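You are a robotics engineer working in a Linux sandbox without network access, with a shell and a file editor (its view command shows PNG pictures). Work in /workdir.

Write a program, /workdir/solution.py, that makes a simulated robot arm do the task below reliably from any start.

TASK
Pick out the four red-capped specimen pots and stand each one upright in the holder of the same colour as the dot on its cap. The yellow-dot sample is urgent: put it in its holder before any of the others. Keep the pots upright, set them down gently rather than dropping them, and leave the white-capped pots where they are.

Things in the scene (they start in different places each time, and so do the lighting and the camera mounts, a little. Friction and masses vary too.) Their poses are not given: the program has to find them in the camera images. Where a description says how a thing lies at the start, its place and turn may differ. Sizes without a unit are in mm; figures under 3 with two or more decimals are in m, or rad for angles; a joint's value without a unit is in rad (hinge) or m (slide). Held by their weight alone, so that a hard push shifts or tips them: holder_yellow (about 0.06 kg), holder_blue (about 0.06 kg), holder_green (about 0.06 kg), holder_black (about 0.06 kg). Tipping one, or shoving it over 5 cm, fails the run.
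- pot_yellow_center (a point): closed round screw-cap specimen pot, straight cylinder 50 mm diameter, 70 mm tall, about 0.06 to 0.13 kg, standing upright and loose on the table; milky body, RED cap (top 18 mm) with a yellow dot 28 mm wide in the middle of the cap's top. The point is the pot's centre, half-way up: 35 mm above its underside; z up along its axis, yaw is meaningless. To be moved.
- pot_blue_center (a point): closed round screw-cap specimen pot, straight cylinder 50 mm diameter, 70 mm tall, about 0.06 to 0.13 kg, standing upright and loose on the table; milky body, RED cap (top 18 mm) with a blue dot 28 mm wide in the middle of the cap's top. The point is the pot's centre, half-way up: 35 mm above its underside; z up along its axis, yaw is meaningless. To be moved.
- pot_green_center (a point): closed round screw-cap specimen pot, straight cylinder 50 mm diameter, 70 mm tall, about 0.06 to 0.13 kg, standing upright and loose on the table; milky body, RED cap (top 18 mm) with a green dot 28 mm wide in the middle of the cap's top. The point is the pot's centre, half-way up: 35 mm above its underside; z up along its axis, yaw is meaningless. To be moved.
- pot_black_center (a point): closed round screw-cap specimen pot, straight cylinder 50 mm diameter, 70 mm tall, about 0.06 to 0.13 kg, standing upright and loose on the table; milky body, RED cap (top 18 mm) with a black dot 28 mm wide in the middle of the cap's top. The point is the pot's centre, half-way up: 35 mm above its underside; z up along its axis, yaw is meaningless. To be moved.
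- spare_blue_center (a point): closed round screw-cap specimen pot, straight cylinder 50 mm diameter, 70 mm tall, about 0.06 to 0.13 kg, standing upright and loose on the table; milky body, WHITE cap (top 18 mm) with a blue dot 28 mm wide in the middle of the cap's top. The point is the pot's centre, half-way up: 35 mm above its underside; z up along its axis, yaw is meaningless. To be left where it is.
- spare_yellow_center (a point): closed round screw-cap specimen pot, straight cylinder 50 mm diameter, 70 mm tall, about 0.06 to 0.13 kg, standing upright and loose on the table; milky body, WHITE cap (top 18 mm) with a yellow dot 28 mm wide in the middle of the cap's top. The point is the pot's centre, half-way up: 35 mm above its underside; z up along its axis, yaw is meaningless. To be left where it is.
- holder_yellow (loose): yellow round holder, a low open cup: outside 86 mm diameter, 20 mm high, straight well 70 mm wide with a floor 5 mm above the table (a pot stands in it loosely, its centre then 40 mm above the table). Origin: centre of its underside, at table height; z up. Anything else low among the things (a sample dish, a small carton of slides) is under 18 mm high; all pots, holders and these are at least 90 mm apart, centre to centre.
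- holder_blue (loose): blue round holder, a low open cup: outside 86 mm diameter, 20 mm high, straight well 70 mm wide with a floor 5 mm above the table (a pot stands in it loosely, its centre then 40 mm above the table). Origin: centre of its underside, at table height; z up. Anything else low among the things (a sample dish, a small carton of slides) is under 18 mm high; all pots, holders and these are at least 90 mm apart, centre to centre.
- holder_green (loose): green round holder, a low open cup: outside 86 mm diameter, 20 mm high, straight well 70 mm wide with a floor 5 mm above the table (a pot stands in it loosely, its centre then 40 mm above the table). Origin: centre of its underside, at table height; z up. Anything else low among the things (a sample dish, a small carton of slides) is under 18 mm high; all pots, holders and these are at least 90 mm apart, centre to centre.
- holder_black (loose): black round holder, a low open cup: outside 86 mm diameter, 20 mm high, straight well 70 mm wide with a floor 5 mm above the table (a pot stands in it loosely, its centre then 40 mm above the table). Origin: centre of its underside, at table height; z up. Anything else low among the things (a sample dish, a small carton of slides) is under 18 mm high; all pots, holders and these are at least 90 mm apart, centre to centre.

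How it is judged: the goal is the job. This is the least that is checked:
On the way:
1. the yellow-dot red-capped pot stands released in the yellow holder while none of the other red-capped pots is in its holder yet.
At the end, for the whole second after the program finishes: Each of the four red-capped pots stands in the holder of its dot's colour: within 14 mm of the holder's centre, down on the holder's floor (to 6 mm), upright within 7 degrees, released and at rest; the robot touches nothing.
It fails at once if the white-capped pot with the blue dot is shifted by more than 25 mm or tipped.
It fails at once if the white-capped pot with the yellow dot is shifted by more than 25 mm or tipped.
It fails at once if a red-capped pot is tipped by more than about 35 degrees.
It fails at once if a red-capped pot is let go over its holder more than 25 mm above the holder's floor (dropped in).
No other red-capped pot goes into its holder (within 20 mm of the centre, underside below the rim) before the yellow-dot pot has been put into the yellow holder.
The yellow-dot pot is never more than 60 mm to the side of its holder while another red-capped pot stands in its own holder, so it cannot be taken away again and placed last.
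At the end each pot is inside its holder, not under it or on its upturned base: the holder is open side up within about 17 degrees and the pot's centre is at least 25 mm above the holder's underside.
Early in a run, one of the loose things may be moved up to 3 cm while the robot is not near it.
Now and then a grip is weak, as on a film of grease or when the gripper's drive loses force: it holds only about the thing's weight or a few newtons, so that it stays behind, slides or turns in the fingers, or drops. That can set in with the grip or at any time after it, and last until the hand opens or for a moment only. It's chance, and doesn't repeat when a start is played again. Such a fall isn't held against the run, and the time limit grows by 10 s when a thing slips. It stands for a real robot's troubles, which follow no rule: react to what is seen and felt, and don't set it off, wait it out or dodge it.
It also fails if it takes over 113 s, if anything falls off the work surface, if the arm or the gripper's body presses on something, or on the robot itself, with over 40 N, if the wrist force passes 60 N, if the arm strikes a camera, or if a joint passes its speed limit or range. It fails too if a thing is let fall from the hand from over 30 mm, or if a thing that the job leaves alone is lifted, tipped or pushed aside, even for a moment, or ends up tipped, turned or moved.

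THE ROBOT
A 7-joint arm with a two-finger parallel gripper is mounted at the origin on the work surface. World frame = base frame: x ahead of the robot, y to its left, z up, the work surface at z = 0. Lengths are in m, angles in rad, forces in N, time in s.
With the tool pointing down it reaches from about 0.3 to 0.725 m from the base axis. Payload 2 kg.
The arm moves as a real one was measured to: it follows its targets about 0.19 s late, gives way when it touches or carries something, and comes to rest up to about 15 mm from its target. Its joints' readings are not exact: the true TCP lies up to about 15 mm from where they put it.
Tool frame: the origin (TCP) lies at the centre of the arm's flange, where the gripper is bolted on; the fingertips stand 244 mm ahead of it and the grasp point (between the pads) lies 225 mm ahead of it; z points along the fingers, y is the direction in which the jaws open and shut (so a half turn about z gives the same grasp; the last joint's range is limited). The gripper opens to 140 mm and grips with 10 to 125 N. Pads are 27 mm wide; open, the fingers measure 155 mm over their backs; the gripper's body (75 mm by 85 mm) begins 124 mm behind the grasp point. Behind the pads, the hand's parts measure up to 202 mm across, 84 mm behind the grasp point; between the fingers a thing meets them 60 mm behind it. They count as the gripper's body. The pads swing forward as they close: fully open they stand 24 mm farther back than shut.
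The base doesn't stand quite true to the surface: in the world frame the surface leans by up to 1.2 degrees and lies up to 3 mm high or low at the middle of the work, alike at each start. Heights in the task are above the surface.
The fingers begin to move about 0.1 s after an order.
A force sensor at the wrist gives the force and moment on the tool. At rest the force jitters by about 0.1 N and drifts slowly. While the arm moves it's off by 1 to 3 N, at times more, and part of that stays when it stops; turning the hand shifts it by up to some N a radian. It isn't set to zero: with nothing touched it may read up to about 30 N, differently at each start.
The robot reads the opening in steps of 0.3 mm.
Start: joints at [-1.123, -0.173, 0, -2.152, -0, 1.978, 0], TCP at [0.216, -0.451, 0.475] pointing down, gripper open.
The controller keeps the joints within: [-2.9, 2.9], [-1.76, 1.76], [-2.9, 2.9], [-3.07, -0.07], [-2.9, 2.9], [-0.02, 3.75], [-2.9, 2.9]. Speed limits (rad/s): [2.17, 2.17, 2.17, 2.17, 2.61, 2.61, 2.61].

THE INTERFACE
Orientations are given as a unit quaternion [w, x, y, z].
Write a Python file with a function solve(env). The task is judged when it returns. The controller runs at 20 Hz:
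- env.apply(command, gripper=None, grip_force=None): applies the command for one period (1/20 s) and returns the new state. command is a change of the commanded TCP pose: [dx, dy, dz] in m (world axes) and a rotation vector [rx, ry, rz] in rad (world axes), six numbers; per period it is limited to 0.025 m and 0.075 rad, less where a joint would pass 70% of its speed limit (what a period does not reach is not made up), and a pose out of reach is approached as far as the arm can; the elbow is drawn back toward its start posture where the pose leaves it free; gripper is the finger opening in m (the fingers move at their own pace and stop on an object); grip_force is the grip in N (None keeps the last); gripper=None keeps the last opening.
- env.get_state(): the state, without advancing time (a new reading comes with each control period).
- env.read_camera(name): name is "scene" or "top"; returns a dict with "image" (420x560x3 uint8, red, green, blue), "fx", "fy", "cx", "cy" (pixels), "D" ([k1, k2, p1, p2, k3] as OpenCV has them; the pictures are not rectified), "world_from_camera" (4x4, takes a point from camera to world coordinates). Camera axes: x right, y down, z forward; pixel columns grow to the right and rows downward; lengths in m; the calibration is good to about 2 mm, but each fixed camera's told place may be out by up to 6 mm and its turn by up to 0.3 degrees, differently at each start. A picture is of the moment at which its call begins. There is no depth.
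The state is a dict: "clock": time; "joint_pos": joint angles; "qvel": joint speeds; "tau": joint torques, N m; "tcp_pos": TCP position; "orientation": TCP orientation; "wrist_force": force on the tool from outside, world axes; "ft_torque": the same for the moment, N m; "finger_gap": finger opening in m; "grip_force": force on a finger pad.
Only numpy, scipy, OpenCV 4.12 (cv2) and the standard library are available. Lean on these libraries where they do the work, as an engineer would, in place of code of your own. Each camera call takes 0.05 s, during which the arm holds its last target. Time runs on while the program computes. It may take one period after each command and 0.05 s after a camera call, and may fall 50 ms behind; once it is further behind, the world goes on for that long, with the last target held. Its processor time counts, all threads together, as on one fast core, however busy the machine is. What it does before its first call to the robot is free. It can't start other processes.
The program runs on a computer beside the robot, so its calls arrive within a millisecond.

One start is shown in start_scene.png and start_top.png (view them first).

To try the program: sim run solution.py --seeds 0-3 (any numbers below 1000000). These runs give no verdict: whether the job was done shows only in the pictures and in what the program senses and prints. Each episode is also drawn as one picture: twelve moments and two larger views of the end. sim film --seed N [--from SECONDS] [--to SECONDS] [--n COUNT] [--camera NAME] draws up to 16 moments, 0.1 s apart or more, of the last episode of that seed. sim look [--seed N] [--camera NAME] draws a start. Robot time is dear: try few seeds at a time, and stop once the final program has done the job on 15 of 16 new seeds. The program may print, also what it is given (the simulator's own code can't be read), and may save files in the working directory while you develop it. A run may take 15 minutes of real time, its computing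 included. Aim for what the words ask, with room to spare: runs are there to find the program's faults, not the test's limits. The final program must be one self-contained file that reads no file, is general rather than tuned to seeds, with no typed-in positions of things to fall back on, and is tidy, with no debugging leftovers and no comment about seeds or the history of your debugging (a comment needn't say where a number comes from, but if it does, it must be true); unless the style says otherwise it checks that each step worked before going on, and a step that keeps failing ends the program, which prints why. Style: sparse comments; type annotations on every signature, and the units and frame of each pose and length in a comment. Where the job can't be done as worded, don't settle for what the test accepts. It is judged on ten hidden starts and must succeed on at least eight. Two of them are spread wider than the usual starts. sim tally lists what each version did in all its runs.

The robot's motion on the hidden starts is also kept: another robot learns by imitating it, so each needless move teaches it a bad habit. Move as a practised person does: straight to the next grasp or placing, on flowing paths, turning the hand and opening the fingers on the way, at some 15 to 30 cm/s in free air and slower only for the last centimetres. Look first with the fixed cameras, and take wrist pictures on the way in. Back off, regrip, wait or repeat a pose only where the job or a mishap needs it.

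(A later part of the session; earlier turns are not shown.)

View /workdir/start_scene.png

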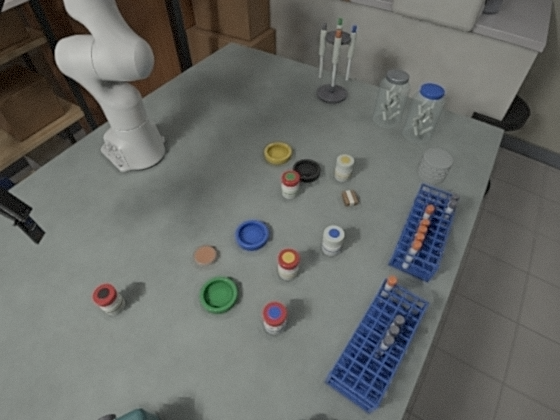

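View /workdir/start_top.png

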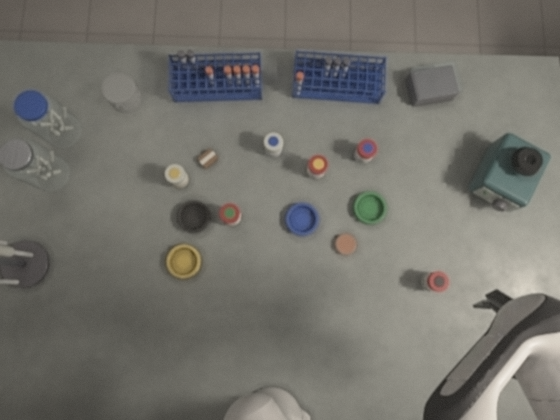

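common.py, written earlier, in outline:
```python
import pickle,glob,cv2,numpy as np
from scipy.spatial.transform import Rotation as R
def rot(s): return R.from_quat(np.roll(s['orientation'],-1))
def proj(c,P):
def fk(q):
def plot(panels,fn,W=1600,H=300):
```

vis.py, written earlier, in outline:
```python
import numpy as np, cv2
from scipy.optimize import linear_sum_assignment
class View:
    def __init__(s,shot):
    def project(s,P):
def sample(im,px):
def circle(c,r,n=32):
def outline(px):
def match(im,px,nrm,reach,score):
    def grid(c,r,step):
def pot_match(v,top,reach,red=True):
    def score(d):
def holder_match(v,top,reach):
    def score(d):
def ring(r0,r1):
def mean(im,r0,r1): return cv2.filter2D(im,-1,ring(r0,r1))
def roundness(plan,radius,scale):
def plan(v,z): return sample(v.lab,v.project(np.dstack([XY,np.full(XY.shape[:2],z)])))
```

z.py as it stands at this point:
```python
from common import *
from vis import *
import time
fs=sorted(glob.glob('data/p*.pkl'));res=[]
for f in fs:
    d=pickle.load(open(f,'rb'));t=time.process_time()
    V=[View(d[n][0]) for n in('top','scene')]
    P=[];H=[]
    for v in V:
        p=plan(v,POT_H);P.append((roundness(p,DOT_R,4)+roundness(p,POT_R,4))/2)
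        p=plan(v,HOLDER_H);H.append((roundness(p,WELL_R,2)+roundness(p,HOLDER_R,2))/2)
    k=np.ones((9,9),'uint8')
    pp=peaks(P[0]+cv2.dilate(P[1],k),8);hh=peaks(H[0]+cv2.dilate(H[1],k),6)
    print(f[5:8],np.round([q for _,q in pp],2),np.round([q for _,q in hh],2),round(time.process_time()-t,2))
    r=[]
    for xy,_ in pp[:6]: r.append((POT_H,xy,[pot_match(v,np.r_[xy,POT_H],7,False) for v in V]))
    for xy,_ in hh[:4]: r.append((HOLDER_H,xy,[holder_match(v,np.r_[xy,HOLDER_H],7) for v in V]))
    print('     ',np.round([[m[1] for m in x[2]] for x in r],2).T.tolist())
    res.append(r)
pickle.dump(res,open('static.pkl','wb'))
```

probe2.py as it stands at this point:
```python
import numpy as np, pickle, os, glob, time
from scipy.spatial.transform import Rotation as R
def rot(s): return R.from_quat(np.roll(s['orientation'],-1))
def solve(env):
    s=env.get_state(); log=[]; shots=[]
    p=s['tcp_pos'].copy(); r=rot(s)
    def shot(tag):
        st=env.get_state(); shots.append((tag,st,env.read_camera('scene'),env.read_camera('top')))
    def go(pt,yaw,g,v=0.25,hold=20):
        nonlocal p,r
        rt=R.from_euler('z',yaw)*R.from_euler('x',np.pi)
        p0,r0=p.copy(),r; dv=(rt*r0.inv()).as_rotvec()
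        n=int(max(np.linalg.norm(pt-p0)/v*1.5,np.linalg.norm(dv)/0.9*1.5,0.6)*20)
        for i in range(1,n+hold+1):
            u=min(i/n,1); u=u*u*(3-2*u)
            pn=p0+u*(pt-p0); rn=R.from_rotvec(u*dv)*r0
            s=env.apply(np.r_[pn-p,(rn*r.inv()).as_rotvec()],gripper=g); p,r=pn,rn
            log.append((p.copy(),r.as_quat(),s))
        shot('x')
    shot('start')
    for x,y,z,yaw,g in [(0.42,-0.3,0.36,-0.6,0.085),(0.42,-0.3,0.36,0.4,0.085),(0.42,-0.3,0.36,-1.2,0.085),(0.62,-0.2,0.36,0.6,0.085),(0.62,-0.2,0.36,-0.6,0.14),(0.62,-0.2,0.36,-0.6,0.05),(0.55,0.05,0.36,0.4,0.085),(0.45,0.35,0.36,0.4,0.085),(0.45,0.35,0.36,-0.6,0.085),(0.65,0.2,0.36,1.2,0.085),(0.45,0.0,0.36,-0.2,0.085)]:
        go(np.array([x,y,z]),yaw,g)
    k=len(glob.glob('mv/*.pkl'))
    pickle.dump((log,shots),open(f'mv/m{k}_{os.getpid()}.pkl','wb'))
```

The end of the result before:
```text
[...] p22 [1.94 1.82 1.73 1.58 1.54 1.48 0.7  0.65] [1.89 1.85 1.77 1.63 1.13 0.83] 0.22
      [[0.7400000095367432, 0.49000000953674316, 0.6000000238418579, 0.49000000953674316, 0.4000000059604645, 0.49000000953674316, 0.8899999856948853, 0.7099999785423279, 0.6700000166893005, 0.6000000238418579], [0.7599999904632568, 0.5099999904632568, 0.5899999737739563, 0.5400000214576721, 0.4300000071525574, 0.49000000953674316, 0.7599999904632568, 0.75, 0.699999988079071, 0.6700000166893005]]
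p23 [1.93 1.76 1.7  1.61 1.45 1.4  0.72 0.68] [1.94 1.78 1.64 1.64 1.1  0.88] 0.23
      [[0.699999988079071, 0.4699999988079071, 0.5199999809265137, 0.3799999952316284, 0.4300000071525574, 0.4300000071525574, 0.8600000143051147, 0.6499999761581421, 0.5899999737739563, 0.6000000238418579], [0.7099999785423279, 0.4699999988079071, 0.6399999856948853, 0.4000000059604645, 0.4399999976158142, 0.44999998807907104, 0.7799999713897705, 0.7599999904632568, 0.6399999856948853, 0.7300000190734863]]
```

```bash
cd /workdir; cat > z.py <<'E'
from common import *
from vis import *
from scipy.optimize import least_squares
fs=sorted(glob.glob('data/p*.pkl'));res=pickle.load(open('static.pkl','rb'))
print([(np.round(r[1],3),round(np.hypot(*r[1]),3)) for r in res[0]])
A=np.array([r[1] for x in res[1:] for r in x]);print(A.min(0),A.max(0),np.hypot(*A.T).min(),np.hypot(*A.T).max(),np.degrees(np.arctan2(A[:,1],A[:,0])).min(),np.degrees(np.arctan2(A[:,1],A[:,0])).max())
out=[];E=[]
for f,r in zip(fs[1:],res[1:]):
    d=pickle.load(open(f,'rb'));V=[View(d[n][0]) for n in('top','scene')];T0=[v.T.copy() for v in V]
    z=np.array([x[0] for x in r]);U=np.array([[m[0] for m in x[2]] for x in r])
    def fun(p):
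        xy=p[15:].reshape(-1,2);P=np.c_[xy,z+p[12]+(xy-[.5,0])@p[13:15]];e=[]
        for i,v in enumerate(V):
            v.T=T0[i].copy();v.T[:3,3]+=p[6*i:6*i+3];v.T[:3,:3]=R.from_rotvec(p[6*i+3:6*i+6]).as_matrix()@T0[i][:3,:3]
            e.append((v.project(P)-U[:,i]).ravel()/.2)
        return np.r_[e[0],e[1],p[:12]/np.tile([.003]*3+[.0025]*3,2),p[12:15]/[.02,.05,.05]]
    s=least_squares(fun,np.r_[np.zeros(15),np.ravel([x[1] for x in r])],x_scale=.01)
    e=s.fun[:40]*.2;E.append(e.reshape(2,10,2));print(f[5:8],s.x[12:15],'rms %.2f max %.2f'%(e.std(),abs(e).max()),s.x[:12]*1e3);out.append(s.x[12:15])
print(np.mean(out,0),np.std(out,0));print(np.mean(E,0).transpose(0,2,1),np.std(E,0).transpose(0,2,1))
E
python3 z.py
```

```text
[(array([ 0.607, -0.077]), np.float64(0.612)), (array([ 0.676, -0.023]), np.float64(0.676)), (array([ 0.667, -0.143]), np.float64(0.682)), (array([0.535, 0.127]), np.float64(0.55)), (array([ 0.514, -0.044]), np.float64(0.516)), (array([0.616, 0.079]), np.float64(0.621)), (array([0.631, 0.085]), np.float64(0.637)), (array([0.607, 0.349]), np.float64(0.7)), (array([0.418, 0.133]), np.float64(0.439)), (array([0.586, 0.214]), np.float64(0.624))]
[ 0.337 -0.413] [0.727 0.442] 0.3634074847880824 0.7335673111582881 -48.454607946982655 51.466882041400126
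p01 [-0.0075  0.0078  0.0018] rms 0.06 max 0.13 [ 0.7042 -1.734   0.7877 -2.0792 -0.8701 -0.7377 -0.7055  1.7337 -0.6197  1.2815  0.3998  0.3276]
p02 [ 0.0001  0.0082 -0.0043] rms 0.06 max 0.14 [-0.0622  1.4332 -2.4697  0.5687  0.2898  1.3535  0.0622 -1.4332  2.468   0.7231  0.6635 -0.8455]
p03 [0.0017 0.0086 0.0012] rms 0.07 max 0.21 [-1.6847  0.0469 -2.6549  1.0857  2.0064 -0.3808  1.6851 -0.0468  2.6171 -0.202  -0.4456 -0.1624]
p04 [-0.0215 -0.0209  0.0044] rms 0.51 max 1.73 [-3.6569  0.2976  0.8337  4.3103  1.6526 -0.1671  3.667  -0.2997 -0.3504 -4.3482 -0.7314 -0.9765]
p05 [0.0014 0.0033 0.0036] rms 0.08 max 0.17 [ 0.9076  0.2994  1.5197 -0.3426 -0.8899  2.8238 -0.9075 -0.2993 -1.5513 -0.0436  0.0176 -2.432 ]
p06 [-0.0009  0.0144 -0.0021] rms 0.06 max 0.14 [ 1.2011  0.9282  0.104   0.4463 -0.1515 -0.0477 -1.2014 -0.9281 -0.0829 -0.1806 -0.2139  0.7548]
p07 [-0.0015  0.0089 -0.0021] rms 0.09 max 0.17 [ 0.0875 -0.0126  0.1513  1.1308  0.7169 -2.7913 -0.0878  0.0126 -0.1166 -1.1682 -0.7718  2.8157]
p08 [-0.0093  0.0141 -0.0069] rms 0.08 max 0.22 [ 0.7448  1.4218 -0.8598  0.9066 -0.2951  1.215  -0.7478 -1.4203  1.0686 -0.0642  0.4556 -0.4355]
p09 [-0.0183  0.0178  0.0024] rms 0.55 max 1.64 [-4.6509 -1.1894  1.8964  5.1129  4.635  -0.7581  4.6436  1.1884 -1.484  -5.9845 -3.7027 -1.1693]
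p10 [ 0.001   0.0102 -0.0015] rms 0.05 max 0.11 [ 1.5508  0.857   0.7795  0.543  -1.1153  1.6962 -1.5505 -0.857  -0.8019 -0.5123  0.3574 -0.9078]
p11 [-0.0065  0.0083 -0.0022] rms 0.04 max 0.09 [-0.108  -0.2925  0.484  -0.4655 -0.2342  0.2366  0.1068  0.2928 -0.3385  0.271   0.1437 -0.3762]
p12 [-0.0011  0.0073 -0.0041] rms 0.06 max 0.13 [-1.7347 -0.4657 -1.6385 -0.3189  1.9251 -0.4018  1.7345  0.4659  1.6641  0.7171 -0.7458 -0.3283]
p13 [-0.0099  0.0114 -0.0052] rms 0.06 max 0.13 [ 0.103   0.132  -0.5996 -0.473   0.5426  0.6224 -0.1056 -0.1308  0.8235  0.7932 -0.276  -0.5402]
p14 [-0.0008  0.007   0.0004] rms 0.06 max 0.13 [-0.0433 -1.0404  0.1114  0.0973  0.0836 -0.9856  0.0431  1.0404 -0.0933 -0.4631 -0.0867  0.5922]
p15 [-0.0033  0.0074 -0.0023] rms 0.06 max 0.15 [-0.6184 -1.3359 -0.045  -0.1281 -0.1345 -2.0059  0.6179  1.3361  0.1197 -0.2676  0.3926  1.2992]
p16 [-0.0365  0.0395 -0.0146] rms 0.45 max 1.46 [-1.9954  1.4158  6.2608  3.2066  0.6971  2.9183  1.9629 -1.4038 -5.4386 -4.6591 -2.1429 -3.0936]
p17 [-0.0106  0.0051 -0.    ] rms 0.07 max 0.17 [ 0.6384  2.8818 -1.9733  4.0892  0.422  -0.3833 -0.6396 -2.8818  2.2128 -2.4497  0.191   1.6846]
p18 [-0.0048  0.0124 -0.0009] rms 0.06 max 0.16 [ 0.6452 -0.3617  0.2009 -0.1839 -0.5736 -1.4799 -0.6465  0.3618 -0.093   0.0371  0.3432  1.5481]
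p19 [ 0.0012  0.0062 -0.0014] rms 0.07 max 0.20 [-1.7157 -2.2111  0.2427 -0.9728  1.4863 -1.5825  1.7159  2.2111 -0.2688  0.1722 -1.0104  0.2088]
p20 [-0.0025  0.0101 -0.0063] rms 0.07 max 0.19 [-0.0016 -0.0653 -0.9479  1.0724 -0.628  -1.3124  0.001   0.0656  1.0043 -0.727   1.0098  1.2885]
p21 [0.0032 0.0119 0.0054] rms 0.08 max 0.17 [-1.3638 -1.9254 -0.2972 -1.175   1.4587 -1.3429  1.3646  1.9258  0.2253  0.6613 -0.9268  0.1884]
p22 [ 0.0002  0.0049 -0.0018] rms 0.06 max 0.15 [-0.2852  1.6758 -2.1562  0.7257  0.9113  0.6974  0.2852 -1.6758  2.152   0.4336  0.0001 -0.1509]
p23 [ 0.0018  0.012  -0.0041] rms 0.05 max 0.19 [ 0.2195  1.639  -1.044   0.9251  0.0697  1.458  -0.219  -1.6392  1.0042 -0.0417  0.2545 -0.7939]
[-0.0054  0.0094 -0.0018] [0.0091 0.0095 0.0042]
[[[-0.0485 -0.0522 -0.065   0.0306  0.0697  0.1213 -0.0232  0.008  -0.0277 -0.0169]
  [ 0.0494  0.0243  0.0145 -0.022  -0.0486 -0.0773  0.013   0.0079  0.038   0.0082]]

 [[ 0.0152 -0.008  -0.0235 -0.      0.0002 -0.0011 -0.0028  0.0083  0.0155  0.0005]
  [ 0.0915  0.0533  0.0742 -0.0444 -0.0945 -0.2114  0.0283 -0.005   0.0837  0.0344]]] [[[0.1    0.1124 0.1001 0.2668 0.3664 0.25   0.1032 0.1048 0.1347 0.1143]
  [0.0613 0.0718 0.0854 0.1696 0.2166 0.1673 0.0909 0.0976 0.0961 0.0849]]

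 [[0.0436 0.0609 0.0789 0.0649 0.0716 0.0792 0.0692 0.0634 0.0883 0.0961]
  [0.1774 0.0991 0.1336 0.4001 0.5258 0.405  0.1322 0.1399 0.242  0.1412]]]
```

```bash
cd /workdir; cat > grip.py <<'E'
from common import *
from vis import *
# bars: y0,z0,y1,z1,half thick,half width ; y relative to gap/2 for the far end
def bars(p,g):
    out=[]
    for y0,z0,y1,z1,t,w in p.reshape(-1,6):
        a=np.array([y0+g/2,z0]);b=np.array([y1+g/2,z1]);d=(b-a)/np.linalg.norm(b-a);n=np.array([d[1],-d[0]])*t
        for s in(1,-1): out.append([[x,s*q[0],q[1]] for q in(a-n,a+n,b+n,b-n) for x in(-w,w)])
    return np.array(out)
P0=np.array([[.00375,.165,.00375,.236,.00375,.0135],[-.03,.066,.009,.16,.006,.0185],[.003,.068,.030,.15,.006,.0135]]).ravel()
def contour(U,Z,step=1.5,zmin=.115):
    hulls=[cv2.convexHull(np.float32(u),returnPoints=False)[:,0] for u in U];out=[]
    for b,h in enumerate(hulls):
        for i,j in zip(h,np.roll(h,-1)):
            L=np.linalg.norm(U[b,j]-U[b,i]);n=int(round(L/step))
            for t in (np.arange(n)+.5)/max(n,1):
                p=U[b,i]*(1-t)+U[b,j]*t;d=(U[b,j]-U[b,i])/L;nr=np.array([d[1],-d[0]])
                if nr@(p-U[b].mean(0))<0:nr=-nr
                if Z[b,i]*(1-t)+Z[b,j]*t<zmin: continue
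                if any(cv2.pointPolygonTest(np.float32(U[k][hh]),tuple(map(float,p+nr*1.2)),False)>=0 for k,hh in enumerate(hulls) if k!=b):continue
                out.append((b,i,j,t,*p,*nr))
    return np.array(out)
def logv(v): return np.log(v.image.max(2).astype(np.float32)+15)
def fmatch(v,C,reach):
    return match(logv(v),C[:,4:6],C[:,6:8],reach,lambda d:np.tanh(d/.3).mean(1))
E
cat > fitg.py <<'E'
from grip import *
from scipy.optimize import least_squares
D=[]
for si,f in enumerate(sorted(glob.glob('mv/*.pkl'))):
    log,shots=pickle.load(open(f,'rb'))
    for k,(_,s,c,_) in enumerate(shots):
        if abs(s['finger_gap']-.085)<.003: D.append((si,s,View(c)))
p=P0.copy();sh=np.zeros((len(D),2))
def U(p,s,v):
    B=bars(p,s['finger_gap']);T=fk(s['joint_pos'])[-1];return v.project(B@T[:3,:3].T+T[:3,3]),B[...,2]
for it in range(6):
    obs=[];ims=[];Q=[]
    for n,(si,s,v) in enumerate(D):
        u,z=U(p,s,v);C=contour(u,z);sh[n],q=fmatch(v,C,10);Q.append(q)
        t=np.arange(-2.5,2.51,.25);pts=(C[:,4:6]+sh[n])[:,None]+t[:,None]*C[:,None,6:8]
        im=v.image.max(2).astype(np.float32)
        g=sample(im,pts+.5*C[:,None,6:8])-sample(im,pts-.5*C[:,None,6:8])
        w=np.maximum(g-.7*g.max(1,keepdims=True),0)+1e-9;e=(w@t)/w.sum(1);ok=(g.max(1)>15)&(abs(e)<2.2)
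        obs.append((C[ok],(C[:,4:6]+sh[n]+e[:,None]*C[:,6:8])[ok]))
        m=u.reshape(-1,2).mean(0).astype(int)-[40,45]
        im=cv2.getRectSubPix(v.image,(80,90),(m[0]+39.5,m[1]+44.5))[:,:,::-1]
        im=cv2.resize((255*(im/255)**.6).astype('uint8'),None,fx=4,fy=4,interpolation=cv2.INTER_CUBIC)
        for x in C[:,4:6]+sh[n]: cv2.circle(im,tuple(((x-m+.5)*4).astype(int)),1,(0,0,255),-1)
        ims.append(im)
    def fun(x):
        r=[]
        for n,((si,s,v),(C,E)) in enumerate(zip(D,obs)):
            u,_=U(x[:18],s,v);b,i,j=C[:,:3].T.astype(int);t=C[:,3:4]
            r.append(((u[b,i]*(1-t)+u[b,j]*t+x[18+2*n:20+2*n]-E)*C[:,6:8]).sum(1))
        sg=np.full(18,.004);sg[3]=1e-5;sg[1]=.001
        return np.r_[np.concatenate(r),(x[:18]-P0)/sg*.3]
    s=least_squares(fun,np.r_[p,sh.ravel()],loss='soft_l1',f_scale=.4,x_scale=np.r_[[.002]*18,np.ones(sh.size)],max_nfev=10);p=s.x[:18]
    print(np.median(abs(s.fun)),np.mean(Q),np.min(Q))
print(p.reshape(3,6));np.save('bars.npy',p);print(np.round(sh,1).reshape(3,-1))
cv2.imwrite('o.png',np.vstack([np.hstack(ims[i:i+5]) for i in (0,5,9,14,22)]))
E
python3 fitg.py
```

View /workdir/o.png

```text
0.3154866980011614 0.56931186 0.3642762
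0.31097852775864165 0.70593506 0.51555115
0.29050198286473283 0.7858651 0.6418498
0.2837284998644155 0.82183754 0.6274062
0.2750720920368569 0.82792044 0.6368634
0.27052136265894966 0.8305069 0.63679826
[[ 0.0041  0.1647  0.0034  0.236   0.0026  0.0123]
 [-0.0323  0.0704  0.0107  0.1753  0.0048  0.0121]
 [ 0.0136  0.0727  0.0252  0.164   0.004   0.0119]]
[[ 2.8 -1.   3.1 -1.3  3.2 -1.4  1.2 -2.7 -0.2 -0.8 -2.9  8.  -1.9  0.2 -1.6 -1.2 -0.4 -0.8]
 [-0.5 -4.5 -0.1 -4.3  0.1 -4.5 -0.8 -4.6 -1.6 -3.2 -4.  10.  -2.1 -2.9 -1.9 -3.6 -1.7 -3.7]
 [ 2.9 -3.3  3.1 -3.2  3.2 -3.6  1.1 -4.2 -1.1 -2.3 -3.   4.9 -2.1 -1.2 -1.8 -2.5 -0.6 -2.6]]
```

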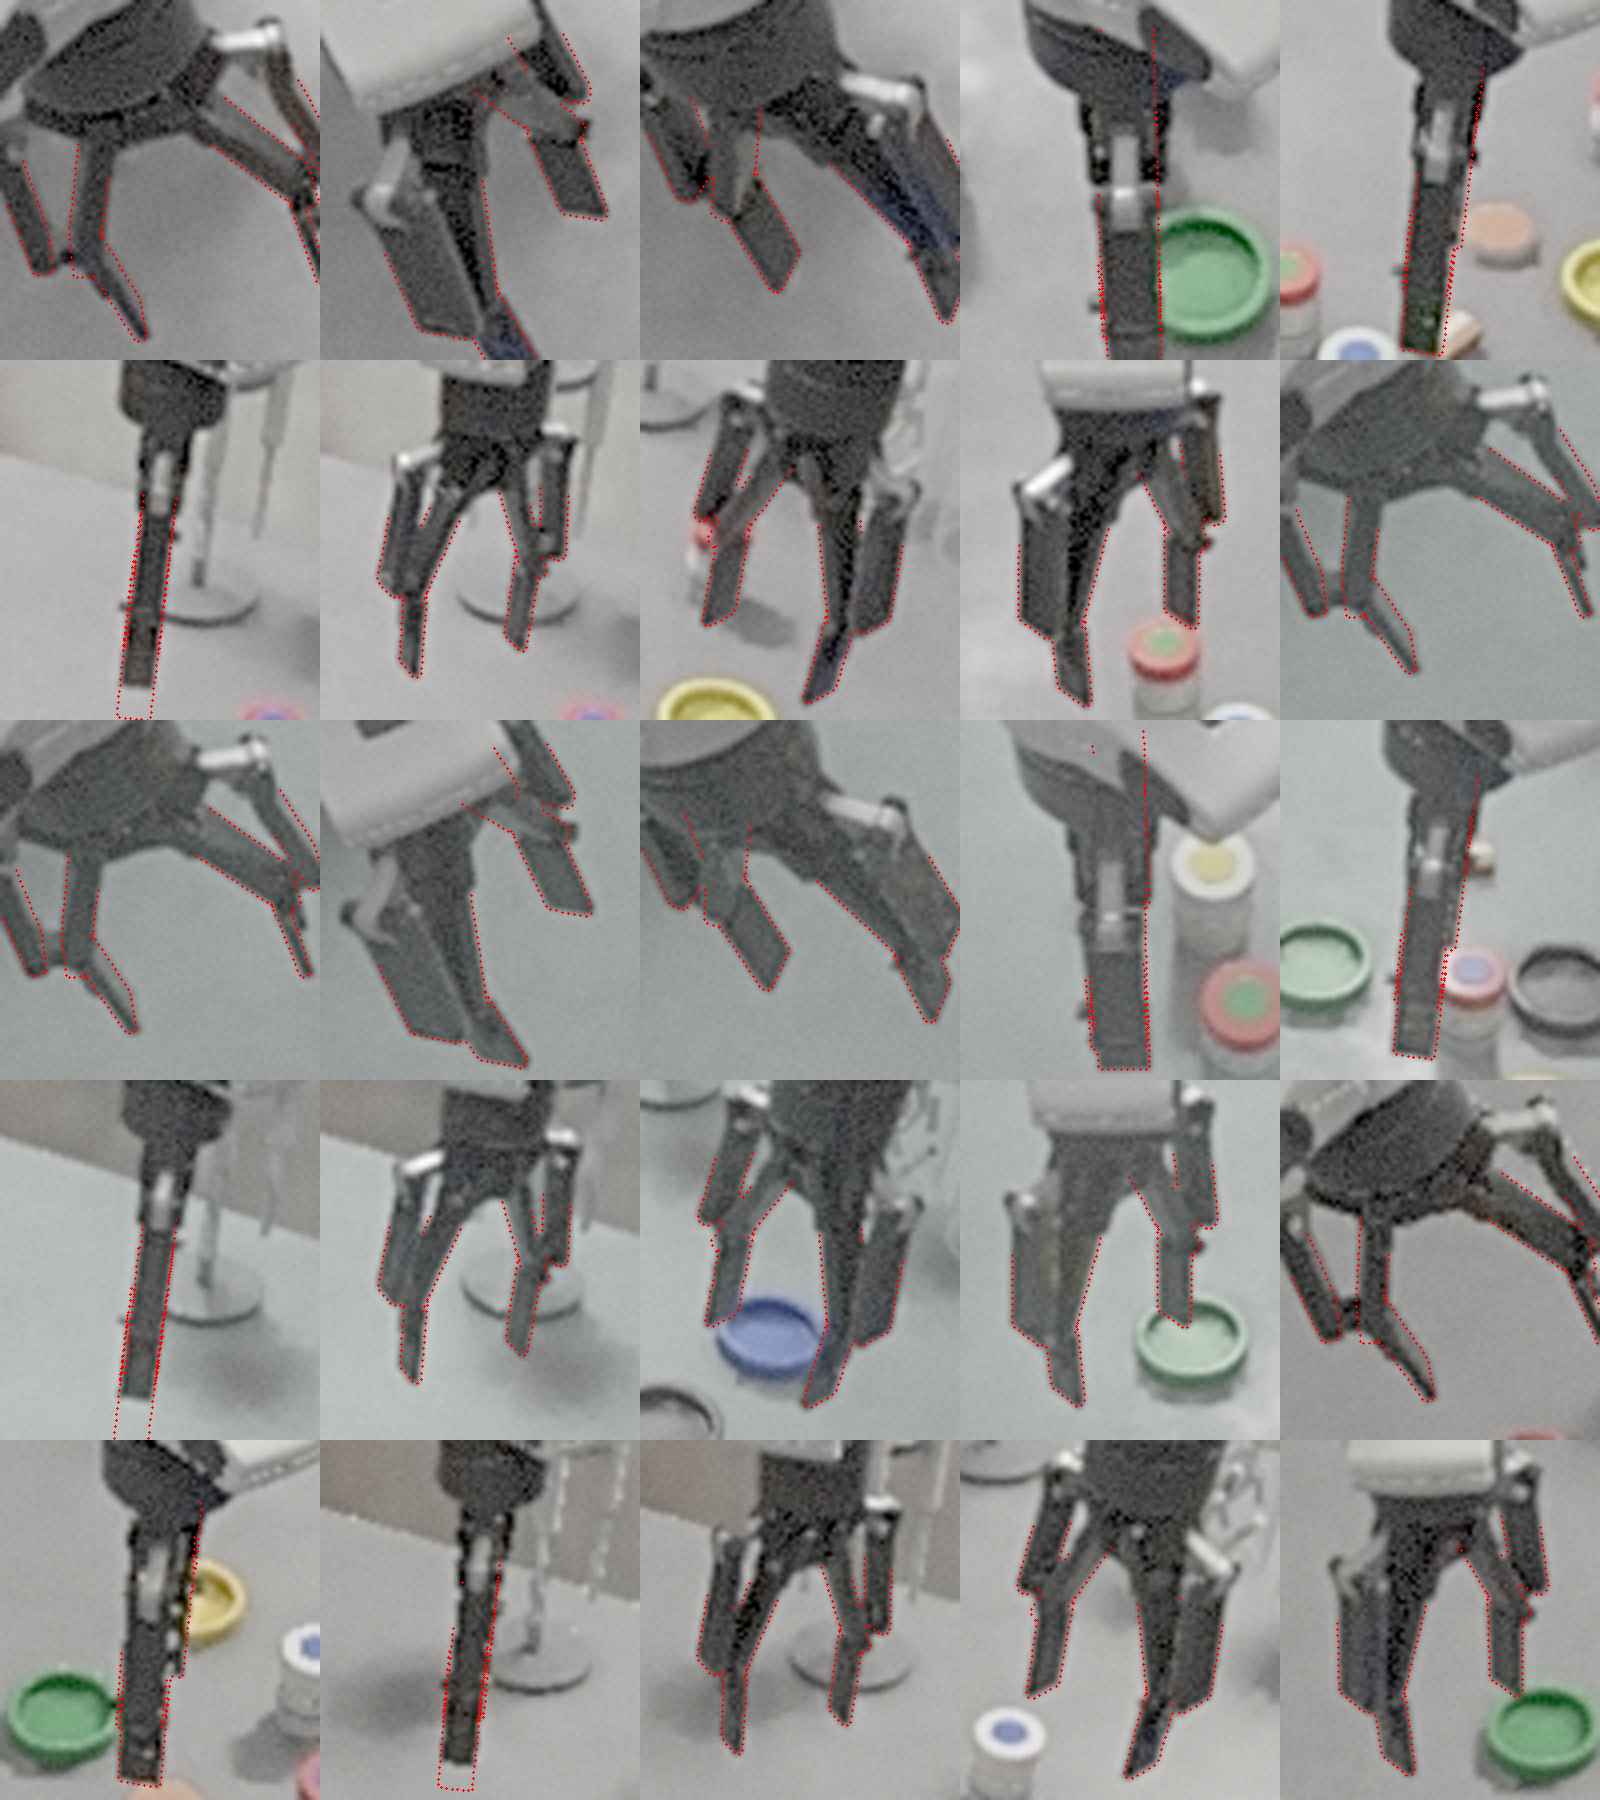

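```bash
cd /workdir; mkdir -p mv2; python3 - <<'E'
s=open('probe2.py').read()
a=s.index("    for x,y,z,yaw,g in");b=s.index("    k=len(")
s=s[:a]+'''    for x,y,z,dy in [(0.36,-0.36,0.36,0.3),(0.55,-0.3,0.35,-0.4),(0.68,-0.12,0.35,0.5),(0.5,-0.08,0.46,0),(0.38,-0.05,0.35,-0.5),(0.55,0.12,0.35,0.6),(0.68,0.2,0.35,-0.3),(0.5,0.4,0.35,0),(0.33,0.3,0.35,-.6),(0.45,0.05,0.35,0.2),(0.45,-0.22,0.35,-.8)]:
        go(np.array([x,y,z]),np.arctan2(-.46-y,.81-x)+dy,0.08,hold=8)
'''+s[b:].replace('mv/','mv2/')
s=s.replace("            log.append","            if i==n*2//3: shot('moving')\n            log.append")
open('probe3.py','w').write(s)
E
sim run probe3.py --seeds 3-7 | grep -v drawn
cat > fitall.py <<'E'
from grip import *
from scipy.optimize import least_squares
pb=np.load('bars.npy')
def static(V):
    P=[];H=[]
    for v in V:
        p=plan(v,POT_H);P.append((roundness(p,DOT_R,4)+roundness(p,POT_R,4))/2)
        p=plan(v,HOLDER_H);H.append((roundness(p,WELL_R,2)+roundness(p,HOLDER_R,2))/2)
    k=np.ones((9,9),'uint8')
    r=[(POT_H,xy,[pot_match(v,np.r_[xy,POT_H],7,False)[0] for v in V]) for xy,q in peaks(P[0]+cv2.dilate(P[1],k),6) if q>1.2]
    return r+[(HOLDER_H,xy,[holder_match(v,np.r_[xy,HOLDER_H],7)[0] for v in V]) for xy,q in peaks(H[0]+cv2.dilate(H[1],k),4)]
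A=np.arange(40)*2*np.pi/40
def cap(c): return np.c_[c[0]+c[3]*np.cos(A),c[1]+c[5]*np.cos(A)+c[6]*np.cos(2*A),c[4]*np.sin(A)]
def tr(T,P): return P@T[:3,:3].T+T[:3,3]
def edges(im,px,nr,thr):
    t=np.arange(-2.5,2.51,.25);pts=px[:,None]+t[:,None]*nr[:,None]
    g=sample(im,pts+.5*nr[:,None])-sample(im,pts-.5*nr[:,None])
    w=np.maximum(g-.7*g.max(1,keepdims=True),0)+1e-9;e=(w@t)/w.sum(1)
    return (g.max(1)>thr)&(abs(e)<2.2),px+e[:,None]*nr
if __name__=='__main__':
  S=[]
  for f in sorted(glob.glob('mv2/*.pkl')):
    log,shots=pickle.load(open(f,'rb'))
    st=static([View(shots[0][3]),View(shots[0][2])])
    S.append((st,[(tag,s,View(t),View(c)) for tag,s,c,t in shots[1:]]))
  c=np.array([.088,.075,0,.03,.034,-.012,0])
  D=[x for _,sh in S for x in sh]
  for it in range(4):
    ob=[];sh=[];Q=[]
    for tag,s,t,v in D:
        if tag!='x':continue
        T=fk(s['joint_pos'])[5];px,nr=outline(t.project(tr(T,cap(c))))
        d,q=match(logv(t),px,nr,14,lambda d:np.tanh(d/.3).mean(1));Q.append(q)
        ok,E=edges(t.image.max(2).astype(np.float32),px+d,nr,15);ob.append((T,t,ok,E,nr));sh.append(d)
    def fun(x): return np.concatenate([((t.project(tr(T,cap(np.r_[c[:3],x[:4]])))+x[4+2*n:6+2*n]-E)*nr).sum(1)[ok] for n,(T,t,ok,E,nr) in enumerate(ob)])
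    s=least_squares(fun,np.r_[c[3:],np.ravel(sh)],loss='soft_l1',f_scale=.3,x_scale=np.r_[[.002]*4,np.ones(2*len(sh))],max_nfev=8);c[3:]=s.x[:4];print(c,np.median(abs(s.fun)),np.mean(Q),np.min(Q))
  D2=[x for x in D if x[0]=='x']
  for it in range(3):
    ob=[];sh=[];Q=[]
    for tag,s,t,v in D2:
        T=fk(s['joint_pos'])[6];B=bars(pb,s['finger_gap']);C=contour(v.project(tr(T,B)),B[...,2],zmin=.13);d,q=fmatch(v,C,9);Q.append(q)
        ok,E=edges(v.image.max(2).astype(np.float32),C[:,4:6]+d,C[:,6:8],15);ob.append((T,v,s['finger_gap'],C[ok],E[ok]));sh.append(d)
    def fun(x):
        r=[];B=bars(x[:18],.08)
        for n,(T,v,g,C,E) in enumerate(ob):
            u=v.project(tr(T,B));b,i,j=C[:,:3].T.astype(int);t=C[:,3:4]
            r.append(((u[b,i]*(1-t)+u[b,j]*t+x[18+2*n:20+2*n]-E)*C[:,6:8]).sum(1))
        sg=np.full(18,.004);sg[3]=1e-5;sg[1]=.001;p0=P0.copy();p0[3]=.237
        return np.r_[np.concatenate(r),(x[:18]-p0)/sg*.3]
    s=least_squares(fun,np.r_[pb,np.ravel(sh)],loss='soft_l1',f_scale=.4,x_scale=np.r_[[.002]*18,np.ones(2*len(sh))],max_nfev=8);pb=s.x[:18];print(np.median(abs(s.fun)),np.mean(Q),np.min(Q))
  print(pb.reshape(3,6),D2[0][1]['finger_gap'])
  out=[]
  for st,sh in S:
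    o=[]
    for tag,s,t,v in sh:
        F=fk(s['joint_pos']);px,nr=outline(t.project(tr(F[5],cap(c))))
        d,q=match(logv(t),px,nr,14,lambda d:np.tanh(d/.3).mean(1))
        B=bars(pb,s['finger_gap']);C=contour(v.project(tr(F[6],B)),B[...,2],zmin=.13);e,q2=fmatch(v,C,9)
        o.append((tag,s,t.project(tr(F[5],c[:3]))+d,q,v.project(tr(F[6],np.array([0,0,.19])))+e,q2))
    for x in sh[0][2:]: x.image=x.lab=None
    out.append((st,sh[0][2:],o))
  pickle.dump((out,c,pb),open('obs.pkl','wb'))
E
python3 fitall.py
cat > ba.py <<'E'
from grip import *
from fitall import tr
import copy,sys
from scipy.optimize import least_squares
out,c,pb=pickle.load(open('obs.pkl','rb'))
def cam(v,p):
    w=copy.copy(v);w.T=v.T.copy();w.T[:3,3]+=p[:3];w.T[:3,:3]=R.from_rotvec(p[3:]).as_matrix()@v.T[:3,:3];return w
N=len(out)
def unpack(x): return x[:3],x[3:10],x[10:13],x[13:20],x[20:].reshape(N,-1)
def fun(x,sq,ss,det=False):
    pl,dq0,dc,sag,per=unpack(x);r=[];info=[]
    for (st,V,o),p in zip(out,per):
        t,v=cam(V[0],p[:6]),cam(V[1],p[6:12]);xy=p[19:].reshape(-1,2)[:len(st)];z=np.array([s[0] for s in st]);U=np.array([s[2] for s in st])
        P=np.c_[xy,z+pl[0]+(xy-[.5,0])@pl[1:]];e0=np.r_[t.project(P)-U[:,0],v.project(P)-U[:,1]]
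        e=[]
        for tag,s,u1,q1,u2,q2 in o:
            if tag!='x':continue
            F=fk(s['joint_pos']+dq0+p[12:19]+sag*s['tau']);e.append(np.r_[t.project(tr(F[5],c[:3]+dc))-u1,v.project(tr(F[6],np.array([0,0,.19])))-u2])
        e=np.array(e);info.append((e0,e))
        r+=[e0.ravel()/.12,e.ravel()/.25,p[:12]/np.tile([.0025]*3+[.002]*3,2),p[12:19]/sq,p[19:]*1e-3]
    if det:return info
    return np.concatenate(r+[dq0/.02,dc/.02,sag/ss])
x0=np.concatenate([np.zeros(20)]+[np.r_[np.zeros(19),np.ravel([s[1] for s in st]),np.zeros(20-2*len(st))] for st,_,_ in out])
for sq,ss in((1e-5,1e-8),(.005,1e-8),(1e-5,.0003),(.005,.0003)):
    s=least_squares(fun,x0,args=(sq,ss),loss='soft_l1',f_scale=2,x_scale='jac',max_nfev=15)
    pl,dq0,dc,sag,per=unpack(s.x);print('\n',sq,ss,'cost',s.cost,'\nplane',pl,'dq',dq0,'dc',dc,'sag',sag*1e3);print(np.round(per[:,:19]*1e3,1))
    I=fun(s.x,sq,ss,True);E=np.array([i[1] for i in I]);print(E.std((0,1)),[round(i[0].std(),2) for i in I]);print(np.round(E.mean(0).T,2))
E
python3 ba.py
```

```text
seed 3: ran (24.45 s)
  peaks (forces smoothed over 0.04 s; joint_speed as a share of its limit): {'wrist_N': 1.97, 'joint_speed': 0.48}
seed 4: ran (24.45 s)
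  peaks (forces smoothed over 0.04 s; joint_speed as a share of its limit): {'wrist_N': 1.96, 'joint_speed': 0.48}
seed 5: ran (24.45 s)
  peaks (forces smoothed over 0.04 s; joint_speed as a share of its limit): {'wrist_N': 1.97, 'joint_speed': 0.48}
seed 6: ran (24.45 s)
  peaks (forces smoothed over 0.04 s; joint_speed as a share of its limit): {'wrist_N': 1.97, 'joint_speed': 0.48}
seed 7: ran (24.45 s)
  peaks (forces smoothed over 0.04 s; joint_speed as a share of its limit): {'wrist_N': 1.96, 'joint_speed': 0.48}
5 run
[ 0.088   0.075   0.      0.0321  0.0332 -0.0109 -0.0014] 0.14752667713238532 0.54656965 0.44925222
[ 0.088   0.075   0.      0.0334  0.0332 -0.0088  0.0002] 0.14861998485673256 0.7563655 0.5329306
[ 0.088   0.075   0.      0.0333  0.0332 -0.0083  0.0005] 0.14385527946697946 0.8587152 0.64330685
[ 0.088   0.075   0.      0.0333  0.0332 -0.0083  0.0005] 0.14536740523549332 0.8568212 0.6447843
0.2555087507537781 0.79921865 0.5901664
0.25420044921933294 0.80068505 0.59765697
0.2597841802363663 0.7951269 0.5949873
[[ 0.0047  0.1547  0.0033  0.2371  0.0028  0.0126]
 [-0.0295  0.0694  0.0106  0.1785  0.0047  0.0119]
 [ 0.0153  0.0724  0.0248  0.1645  0.0048  0.0122]] 0.07994799999999999

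 1e-05 1e-08 cost 257.85267385580573 
plane [-0.0042  0.0076 -0.0022] dq [-0.0018  0.0004  0.0051 -0.0007  0.0213 -0.0173 -0.    ] dc [-0.0016 -0.0045 -0.0011] sag [-0.  0.  0.  0. -0. -0.  0.]
[[-1.5 -0.5 -4.4  3.5 -0.2  1.1  1.6 -1.4 -1.1  1.2  2.6 -1.4  0.  -0.   0.  -0.   0.  -0.   0. ]
 [ 1.7 -0.6  2.7  0.2 -1.3  5.8  1.7  0.5 -3.  -2.5 -2.  -1.6 -0.   0.  -0.   0.  -0.   0.   0. ]
 [ 0.1 -0.6  0.9 -0.1 -0.1  4.6 -0.7  1.1  0.5 -0.2 -2.3 -0.6 -0.  -0.  -0.  -0.   0.   0.  -0. ]
 [ 3.2 -2.4 -2.4  4.2  1.8 -2.6 -1.9 -1.8 -4.4 -0.   1.9 -3.6  0.   0.   0.   0.  -0.   0.   0. ]
 [ 4.7  0.9  0.2  1.5  3.4 -2.1  2.3  1.2 -0.6 -2.2 -1.4  3.3 -0.   0.  -0.  -0.   0.  -0.  -0. ]]
[0.2086 0.1225 0.1617 0.3151] [np.float64(0.08), np.float64(0.08), np.float64(0.74), np.float64(0.07), np.float64(0.08)]
[[-0.08 -0.06 -0.22 -0.1  -0.04 -0.02  0.33 -0.12 -0.13  0.44  0.19]
 [-0.09  0.   -0.03 -0.13 -0.02  0.01 -0.05  0.06  0.04  0.02  0.19]
 [ 0.16 -0.09  0.    0.08  0.06  0.05 -0.1   0.05  0.03 -0.02 -0.15]
 [-0.16  0.18 -0.24 -0.14  0.17 -0.26  0.35  0.06 -0.22  0.37  0.12]]

 0.005 1e-08 cost 501.7581730871586 
plane [-0.0012  0.0081 -0.0013] dq [ 0.0004 -0.0024  0.0012 -0.0014  0.0098 -0.0094 -0.    ] dc [-0.0007 -0.0036  0.0001] sag [-0. -0.  0.  0. -0. -0. -0.]
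[[ -0.3   0.6  -2.7   0.5  -0.1  -0.2   0.3  -1.4   1.1  -0.6   0.3  -0.7  -0.1   3.1   0.9   2.    8.4 -11.9   0. ]
 [  0.3  -0.4   2.8  -0.3  -0.3   3.6  -0.8   0.   -3.4  -1.5   0.6  -2.   -0.2  -9.8   1.  -11.2   7.   -6.3  -0. ]
 [ -0.1  -0.6   2.4  -0.5   0.    2.7  -0.2   0.5   1.    0.5   0.3  -0.7   0.3  -2.7   1.5  -3.5   9.6  -6.9  -0. ]
 [  0.6   0.3  -0.4   0.3  -0.2  -0.4  -1.   -1.3  -0.6  -0.9   0.8   0.5   1.4  -4.6   1.9  -4.5   4.1  -6.2   0. ]
 [  0.6   0.5   0.1   0.4  -0.1  -2.2   0.5  -0.6  -1.   -0.3  -1.    2.    0.3  -5.2   0.6  -8.1   8.5  -2.7  -0. ]]
[0.5234 0.5055 0.293  0.4651] [np.float64(0.13), np.float64(0.17), np.float64(0.77), np.float64(0.09), np.float64(0.11)]
[[-0.63 -0.32 -0.53  0.08  0.08 -0.04 -0.03 -0.67  0.27  0.88  0.23]
 [ 0.02 -0.16 -0.54  0.09  0.28 -0.13 -0.79 -0.47 -0.2   0.09  0.52]
 [ 0.49 -0.13  0.04 -0.11  0.12  0.03  0.19  0.34  0.14  0.04  0.17]
 [-0.49 -0.04 -0.21  0.09  0.49  0.04  0.46  0.32  0.3   0.63 -0.03]]

 1e-05 0.0003 cost 336.745515142527 
plane [-0.0019  0.0086 -0.002 ] dq [ 0.0011 -0.0041  0.0026 -0.0013  0.0174 -0.0156 -0.    ] dc [-0.0012 -0.0044 -0.    ] sag [-0.6072 -0.0126 -0.0209 -0.0826 -0.3583 -0.844   0.    ]
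[[-1.6  1.2 -4.1  0.9 -0.4 -0.1  0.  -1.2  1.4 -0.4  1.  -1.2 -0.   0.  -0.   0.  -0.  -0.  -0. ]
 [ 1.7 -0.4  3.3 -0.4 -0.8  4.5  0.5 -0.1 -4.  -1.4 -0.3 -2.8 -0.  -0.   0.  -0.   0.  -0.  -0. ]
 [-0.1 -0.5  1.5 -0.7 -0.1  3.4 -0.4  0.4  0.8  0.2  0.1 -1.1 -0.  -0.  -0.   0.   0.   0.  -0. ]
 [ 1.2 -0.3 -2.1  0.7 -0.4 -3.  -1.5 -1.9 -1.5 -1.6  1.2 -2.   0.  -0.   0.   0.  -0.   0.  -0. ]
 [ 2.   1.1  0.3  0.6  0.3 -3.   1.  -0.6 -0.6 -0.3 -1.8  1.9 -0.  -0.  -0.  -0.   0.   0.  -0. ]]
[0.3177 0.2669 0.2286 0.3809] [np.float64(0.09), np.float64(0.11), np.float64(0.77), np.float64(0.08), np.float64(0.1)]
[[-0.34 -0.28 -0.44  0.13  0.16  0.08  0.05 -0.42  0.07  0.56 -0.01]
 [-0.08 -0.09 -0.24  0.08  0.19 -0.04 -0.39 -0.3  -0.1   0.08  0.23]
 [ 0.3  -0.1   0.02 -0.12  0.04  0.11  0.09  0.18  0.08  0.04  0.2 ]
 [-0.38  0.14 -0.13 -0.    0.33 -0.07  0.47  0.27  0.06  0.41 -0.04]]

 0.005 0.0003 cost 565.1735643987206 
plane [-0.0009  0.0073 -0.0009] dq [ 0.0006 -0.0024  0.0011 -0.0012  0.0096 -0.0073 -0.    ] dc [-0.0007 -0.0031  0.0002] sag [-0.4239  0.0189 -0.0378 -0.0623 -0.2164 -0.9812 -0.    ]
[[ -0.3   0.5  -2.2   0.4  -0.1  -0.2   0.2  -1.2   0.8  -0.5   0.2  -0.5   0.1   3.2   0.7   2.3   8.8 -10.5  -0. ]
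 [  0.3  -0.3   2.5  -0.3  -0.2   2.9  -0.8   0.1  -3.1  -1.3   0.6  -1.5  -0.  -10.8   1.  -11.6   6.8  -6.1   0. ]
 [ -0.1  -0.4   2.2  -0.4   0.    2.   -0.2   0.5   1.2   0.6   0.4  -0.7   0.6  -2.6   1.4  -3.6   9.8  -5.2  -0. ]
 [  0.5   0.2  -0.1   0.2  -0.2  -0.2  -1.1  -1.4  -0.5  -0.9   0.8   0.8   1.5  -4.9   1.9  -4.3   4.1  -5.5   0. ]
 [  0.4   0.4   0.4   0.3  -0.1  -1.4   0.4  -0.5  -0.9  -0.3  -0.8   2.    0.4  -5.6   0.6  -7.8   8.2  -1.6  -0. ]]
[0.5062 0.6217 0.33   0.5098] [np.float64(0.16), np.float64(0.13), np.float64(0.77), np.float64(0.1), np.float64(0.14)]
[[-0.64 -0.24 -0.42  0.07  0.08  0.03 -0.04 -0.68  0.29  0.76  0.04]
 [ 0.   -0.19 -0.67  0.11  0.31 -0.14 -0.99 -0.69 -0.24  0.12  0.46]
 [ 0.55 -0.14  0.08 -0.13  0.04  0.08  0.32  0.35  0.09 -0.01  0.31]
 [-0.62 -0.   -0.14  0.17  0.53  0.11  0.5   0.39  0.42  0.62 -0.12]]
```

```bash
cd /workdir; python3 - <<'E'
s=open('ba.py').read()
s=s.replace("    s=least_squares(fun,x0,args=(sq,ss),loss='soft_l1',f_scale=2,x_scale='jac',max_nfev=15)\n","""    x=x0.copy()
    for it in range(3):
        r=fun(x,sq,ss);J=np.array([(fun(x+1e-6*e,sq,ss)-r)/1e-6 for e in np.eye(len(x))]).T;d=np.zeros_like(x);w=np.ones_like(r)
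        for k in range(15):
            d=np.linalg.solve((J.T*w)@J,-(J.T*w)@r);w=1/(1+((r+J@d)/4)**2)
        x+=d
    class s: pass
    s.x=x;s.cost=(8*np.log1p((fun(x,sq,ss)/4)**2)).sum();print('sd',np.sqrt(np.diag(np.linalg.inv((J.T*w)@J)))[:20]*1e3)
""")
open('ba.py','w').write(s)
E
python3 ba.py
```

```text
sd [ 0.6764  1.0604  0.6982  0.953   0.9272  1.0228  1.6529  2.9036  2.9626 20.      0.8871  0.9685  0.7707  0.      0.      0.      0.      0.      0.      0.    ]

 1e-05 1e-08 cost 218.06095439770593 
plane [-0.004   0.0083 -0.0022] dq [-0.0019  0.0003  0.0051 -0.0007  0.0213 -0.0174  0.    ] dc [-0.0016 -0.0047 -0.0011] sag [-0.  0.  0.  0. -0. -0.  0.]
[[-1.6 -0.3 -4.5  3.3 -0.5  1.   1.5 -1.4 -1.   1.2  2.4 -1.3  0.  -0.   0.  -0.   0.  -0.   0. ]
 [ 1.5 -0.5  2.5  0.  -1.5  5.7  1.5  0.5 -2.9 -2.5 -2.3 -1.6 -0.  -0.  -0.   0.  -0.   0.   0. ]
 [ 0.4 -0.7  0.8 -0.   0.3  4.6 -0.3  0.9  0.1 -0.1 -1.3 -0.7 -0.  -0.  -0.  -0.  -0.   0.   0. ]
 [ 3.1 -2.2 -2.6  3.9  1.6 -2.7 -2.  -1.8 -4.2 -0.1  1.7 -3.6  0.   0.   0.   0.  -0.   0.   0. ]
 [ 4.5  1.   0.   1.4  3.2 -2.2  2.2  1.2 -0.6 -2.2 -1.6  3.3 -0.   0.  -0.  -0.   0.  -0.   0. ]]
[0.2126 0.1229 0.1616 0.3185] [np.float64(0.08), np.float64(0.08), np.float64(0.83), np.float64(0.07), np.float64(0.08)]
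[[-0.09 -0.07 -0.23 -0.09 -0.03 -0.03  0.32 -0.15 -0.15  0.45  0.2 ]
 [-0.09  0.   -0.02 -0.13 -0.02  0.01 -0.05  0.07  0.04  0.01  0.19]
 [ 0.16 -0.09  0.01  0.08  0.06  0.05 -0.09  0.06  0.03 -0.02 -0.15]
 [-0.17  0.17 -0.25 -0.15  0.17 -0.26  0.34  0.05 -0.22  0.37  0.11]]
sd [ 0.6781  1.0621  0.6999  2.4203  2.4045  2.4414  2.7582  3.6303  3.6738 20.      0.8872  0.9702  0.7699  0.      0.      0.      0.      0.      0.      0.    ]

 0.005 1e-08 cost 208.58449607119286 
plane [-0.004   0.0083 -0.0021] dq [-0.0021  0.0002  0.0051 -0.0008  0.021  -0.017   0.    ] dc [-0.0015 -0.0048 -0.001 ] sag [-0.  0.  0.  0. -0. -0.  0.]
[[-0.7 -0.4 -3.7  3.7  0.7  1.4  1.1 -1.  -0.6  1.1  2.  -1.1  0.1 -0.6  0.5  0.8 -0.3 -3.1  0. ]
 [ 1.2 -0.9  2.4 -0.1 -1.9  4.   1.1 -0.9 -2.8 -2.7 -2.1 -3.2 -0.9 -0.1 -0.6 -0.2 -0.   0.5  0. ]
 [-0.3 -1.1  0.2 -0.1 -0.6  3.  -0.6 -0.1  0.1 -0.4 -1.1 -2.  -1.6 -0.6  0.2 -1.4  0.4  1.9  0. ]
 [ 3.3 -1.1 -2.1  3.8  1.4  0.4 -0.1  0.2 -4.   0.3  1.5 -0.8  3.6  1.1 -0.1  1.7 -0.1 -0.1  0. ]
 [ 4.7  0.5 -0.6  1.5  3.4 -3.4  1.3  0.8 -1.1 -2.3 -1.5  2.4 -1.2  0.2  0.3 -1.   1.2 -0.3  0. ]]
[0.2107 0.116  0.1517 0.3141] [np.float64(0.08), np.float64(0.08), np.float64(0.83), np.float64(0.07), np.float64(0.08)]
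[[-0.09 -0.08 -0.23 -0.09 -0.02 -0.03  0.33 -0.14 -0.14  0.45  0.2 ]
 [-0.09  0.   -0.02 -0.13 -0.02  0.01 -0.04  0.07  0.04  0.01  0.19]
 [ 0.16 -0.1   0.    0.08  0.06  0.05 -0.09  0.06  0.03 -0.02 -0.15]
 [-0.17  0.17 -0.25 -0.15  0.18 -0.26  0.34  0.05 -0.22  0.37  0.11]]
sd [ 0.7238  1.0741  0.7079  1.0997  1.8417  1.0647  3.7465  3.178   3.4989 20.      1.1202  1.0621  0.8565  0.1576  0.0298  0.1142  0.1722  0.2746  0.2657  0.3   ]

 1e-05 0.0003 cost 200.554986782757 
plane [-0.0029  0.0089 -0.0018] dq [-0.0001  0.002   0.004  -0.0052  0.0217 -0.0206  0.    ] dc [-0.0018 -0.0051 -0.001 ] sag [-0.7438  0.0416  0.0095  0.3293 -0.092  -0.0112  0.    ]
[[-1.7 -0.3 -4.4  3.2 -1.1  0.8  1.6 -1.3 -0.2  1.4  1.8 -1.3  0.  -0.   0.  -0.   0.  -0.   0. ]
 [ 1.4 -0.5  2.7 -0.  -2.3  5.5  1.4  0.5 -2.  -2.3 -3.  -1.6 -0.  -0.  -0.   0.  -0.   0.   0. ]
 [ 0.4 -0.6  1.  -0.1 -0.4  4.5 -0.3  1.   0.9  0.1 -1.9 -0.7 -0.  -0.  -0.  -0.  -0.   0.   0. ]
 [ 3.1 -2.2 -2.4  3.8  0.9 -2.8 -2.  -1.7 -3.4  0.1  1.  -3.5  0.   0.   0.   0.  -0.   0.   0. ]
 [ 4.5  1.   0.2  1.3  2.4 -2.4  2.2  1.3  0.3 -2.  -2.3  3.3 -0.   0.  -0.  -0.   0.  -0.   0. ]]
[0.1274 0.0962 0.1523 0.3015] [np.float64(0.08), np.float64(0.08), np.float64(0.83), np.float64(0.07), np.float64(0.08)]
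[[-0.01 -0.   -0.16  0.02  0.07  0.07  0.2  -0.11 -0.11  0.16 -0.1 ]
 [-0.04  0.01 -0.   -0.05  0.03  0.01 -0.06  0.06  0.02  0.01  0.01]
 [ 0.12 -0.16 -0.01  0.03 -0.01  0.05  0.01  0.06 -0.06  0.02  0.05]
 [-0.15  0.21 -0.25 -0.2   0.2  -0.21  0.22  0.06 -0.14  0.33  0.06]]
sd [ 0.7258  1.0757  0.7093  2.48    2.873   2.4587  4.3172  3.8494  4.1079 20.      1.1206  1.0644  0.856   0.1576  0.0298  0.1142  0.1721  0.2747  0.2657  0.3   ]

 0.005 0.0003 cost 191.05236417405723 
plane [-0.0029  0.0089 -0.0017] dq [-0.0004  0.0019  0.004  -0.0053  0.0213 -0.0202  0.    ] dc [-0.0018 -0.0052 -0.0009] sag [-0.743   0.0407  0.0103  0.3321 -0.0984 -0.0137  0.    ]
[[-0.8 -0.4 -3.5  3.6  0.1  1.2  1.2 -0.9  0.3  1.3  1.5 -1.   0.2 -0.6  0.4  0.8 -0.2 -3.2  0. ]
 [ 1.2 -0.8  2.5 -0.2 -2.6  3.9  1.  -0.9 -1.9 -2.4 -2.8 -3.1 -0.9 -0.  -0.6 -0.2 -0.   0.5  0. ]
 [-0.4 -1.1  0.3 -0.2 -1.3  2.8 -0.6 -0.1  0.9 -0.2 -1.7 -2.  -1.6 -0.5  0.2 -1.4  0.4  1.9  0. ]
 [ 3.2 -1.  -1.9  3.7  0.7  0.2 -0.1  0.2 -3.2  0.5  0.9 -0.7  3.6  1.1 -0.   1.6 -0.1 -0.1  0. ]
 [ 4.6  0.5 -0.5  1.4  2.6 -3.5  1.3  0.8 -0.2 -2.2 -2.2  2.4 -1.1  0.2  0.2 -1.   1.2 -0.4  0. ]]
[0.1234 0.0887 0.142  0.2967] [np.float64(0.08), np.float64(0.08), np.float64(0.83), np.float64(0.07), np.float64(0.08)]
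[[-0.01 -0.   -0.17  0.01  0.08  0.07  0.2  -0.11 -0.1   0.16 -0.1 ]
 [-0.04  0.01 -0.   -0.05  0.03  0.01 -0.05  0.07  0.02  0.01  0.01]
 [ 0.12 -0.16 -0.02  0.02 -0.01  0.05  0.01  0.07 -0.06  0.02  0.05]
 [-0.16  0.21 -0.25 -0.19  0.21 -0.21  0.22  0.06 -0.14  0.33  0.06]]
```

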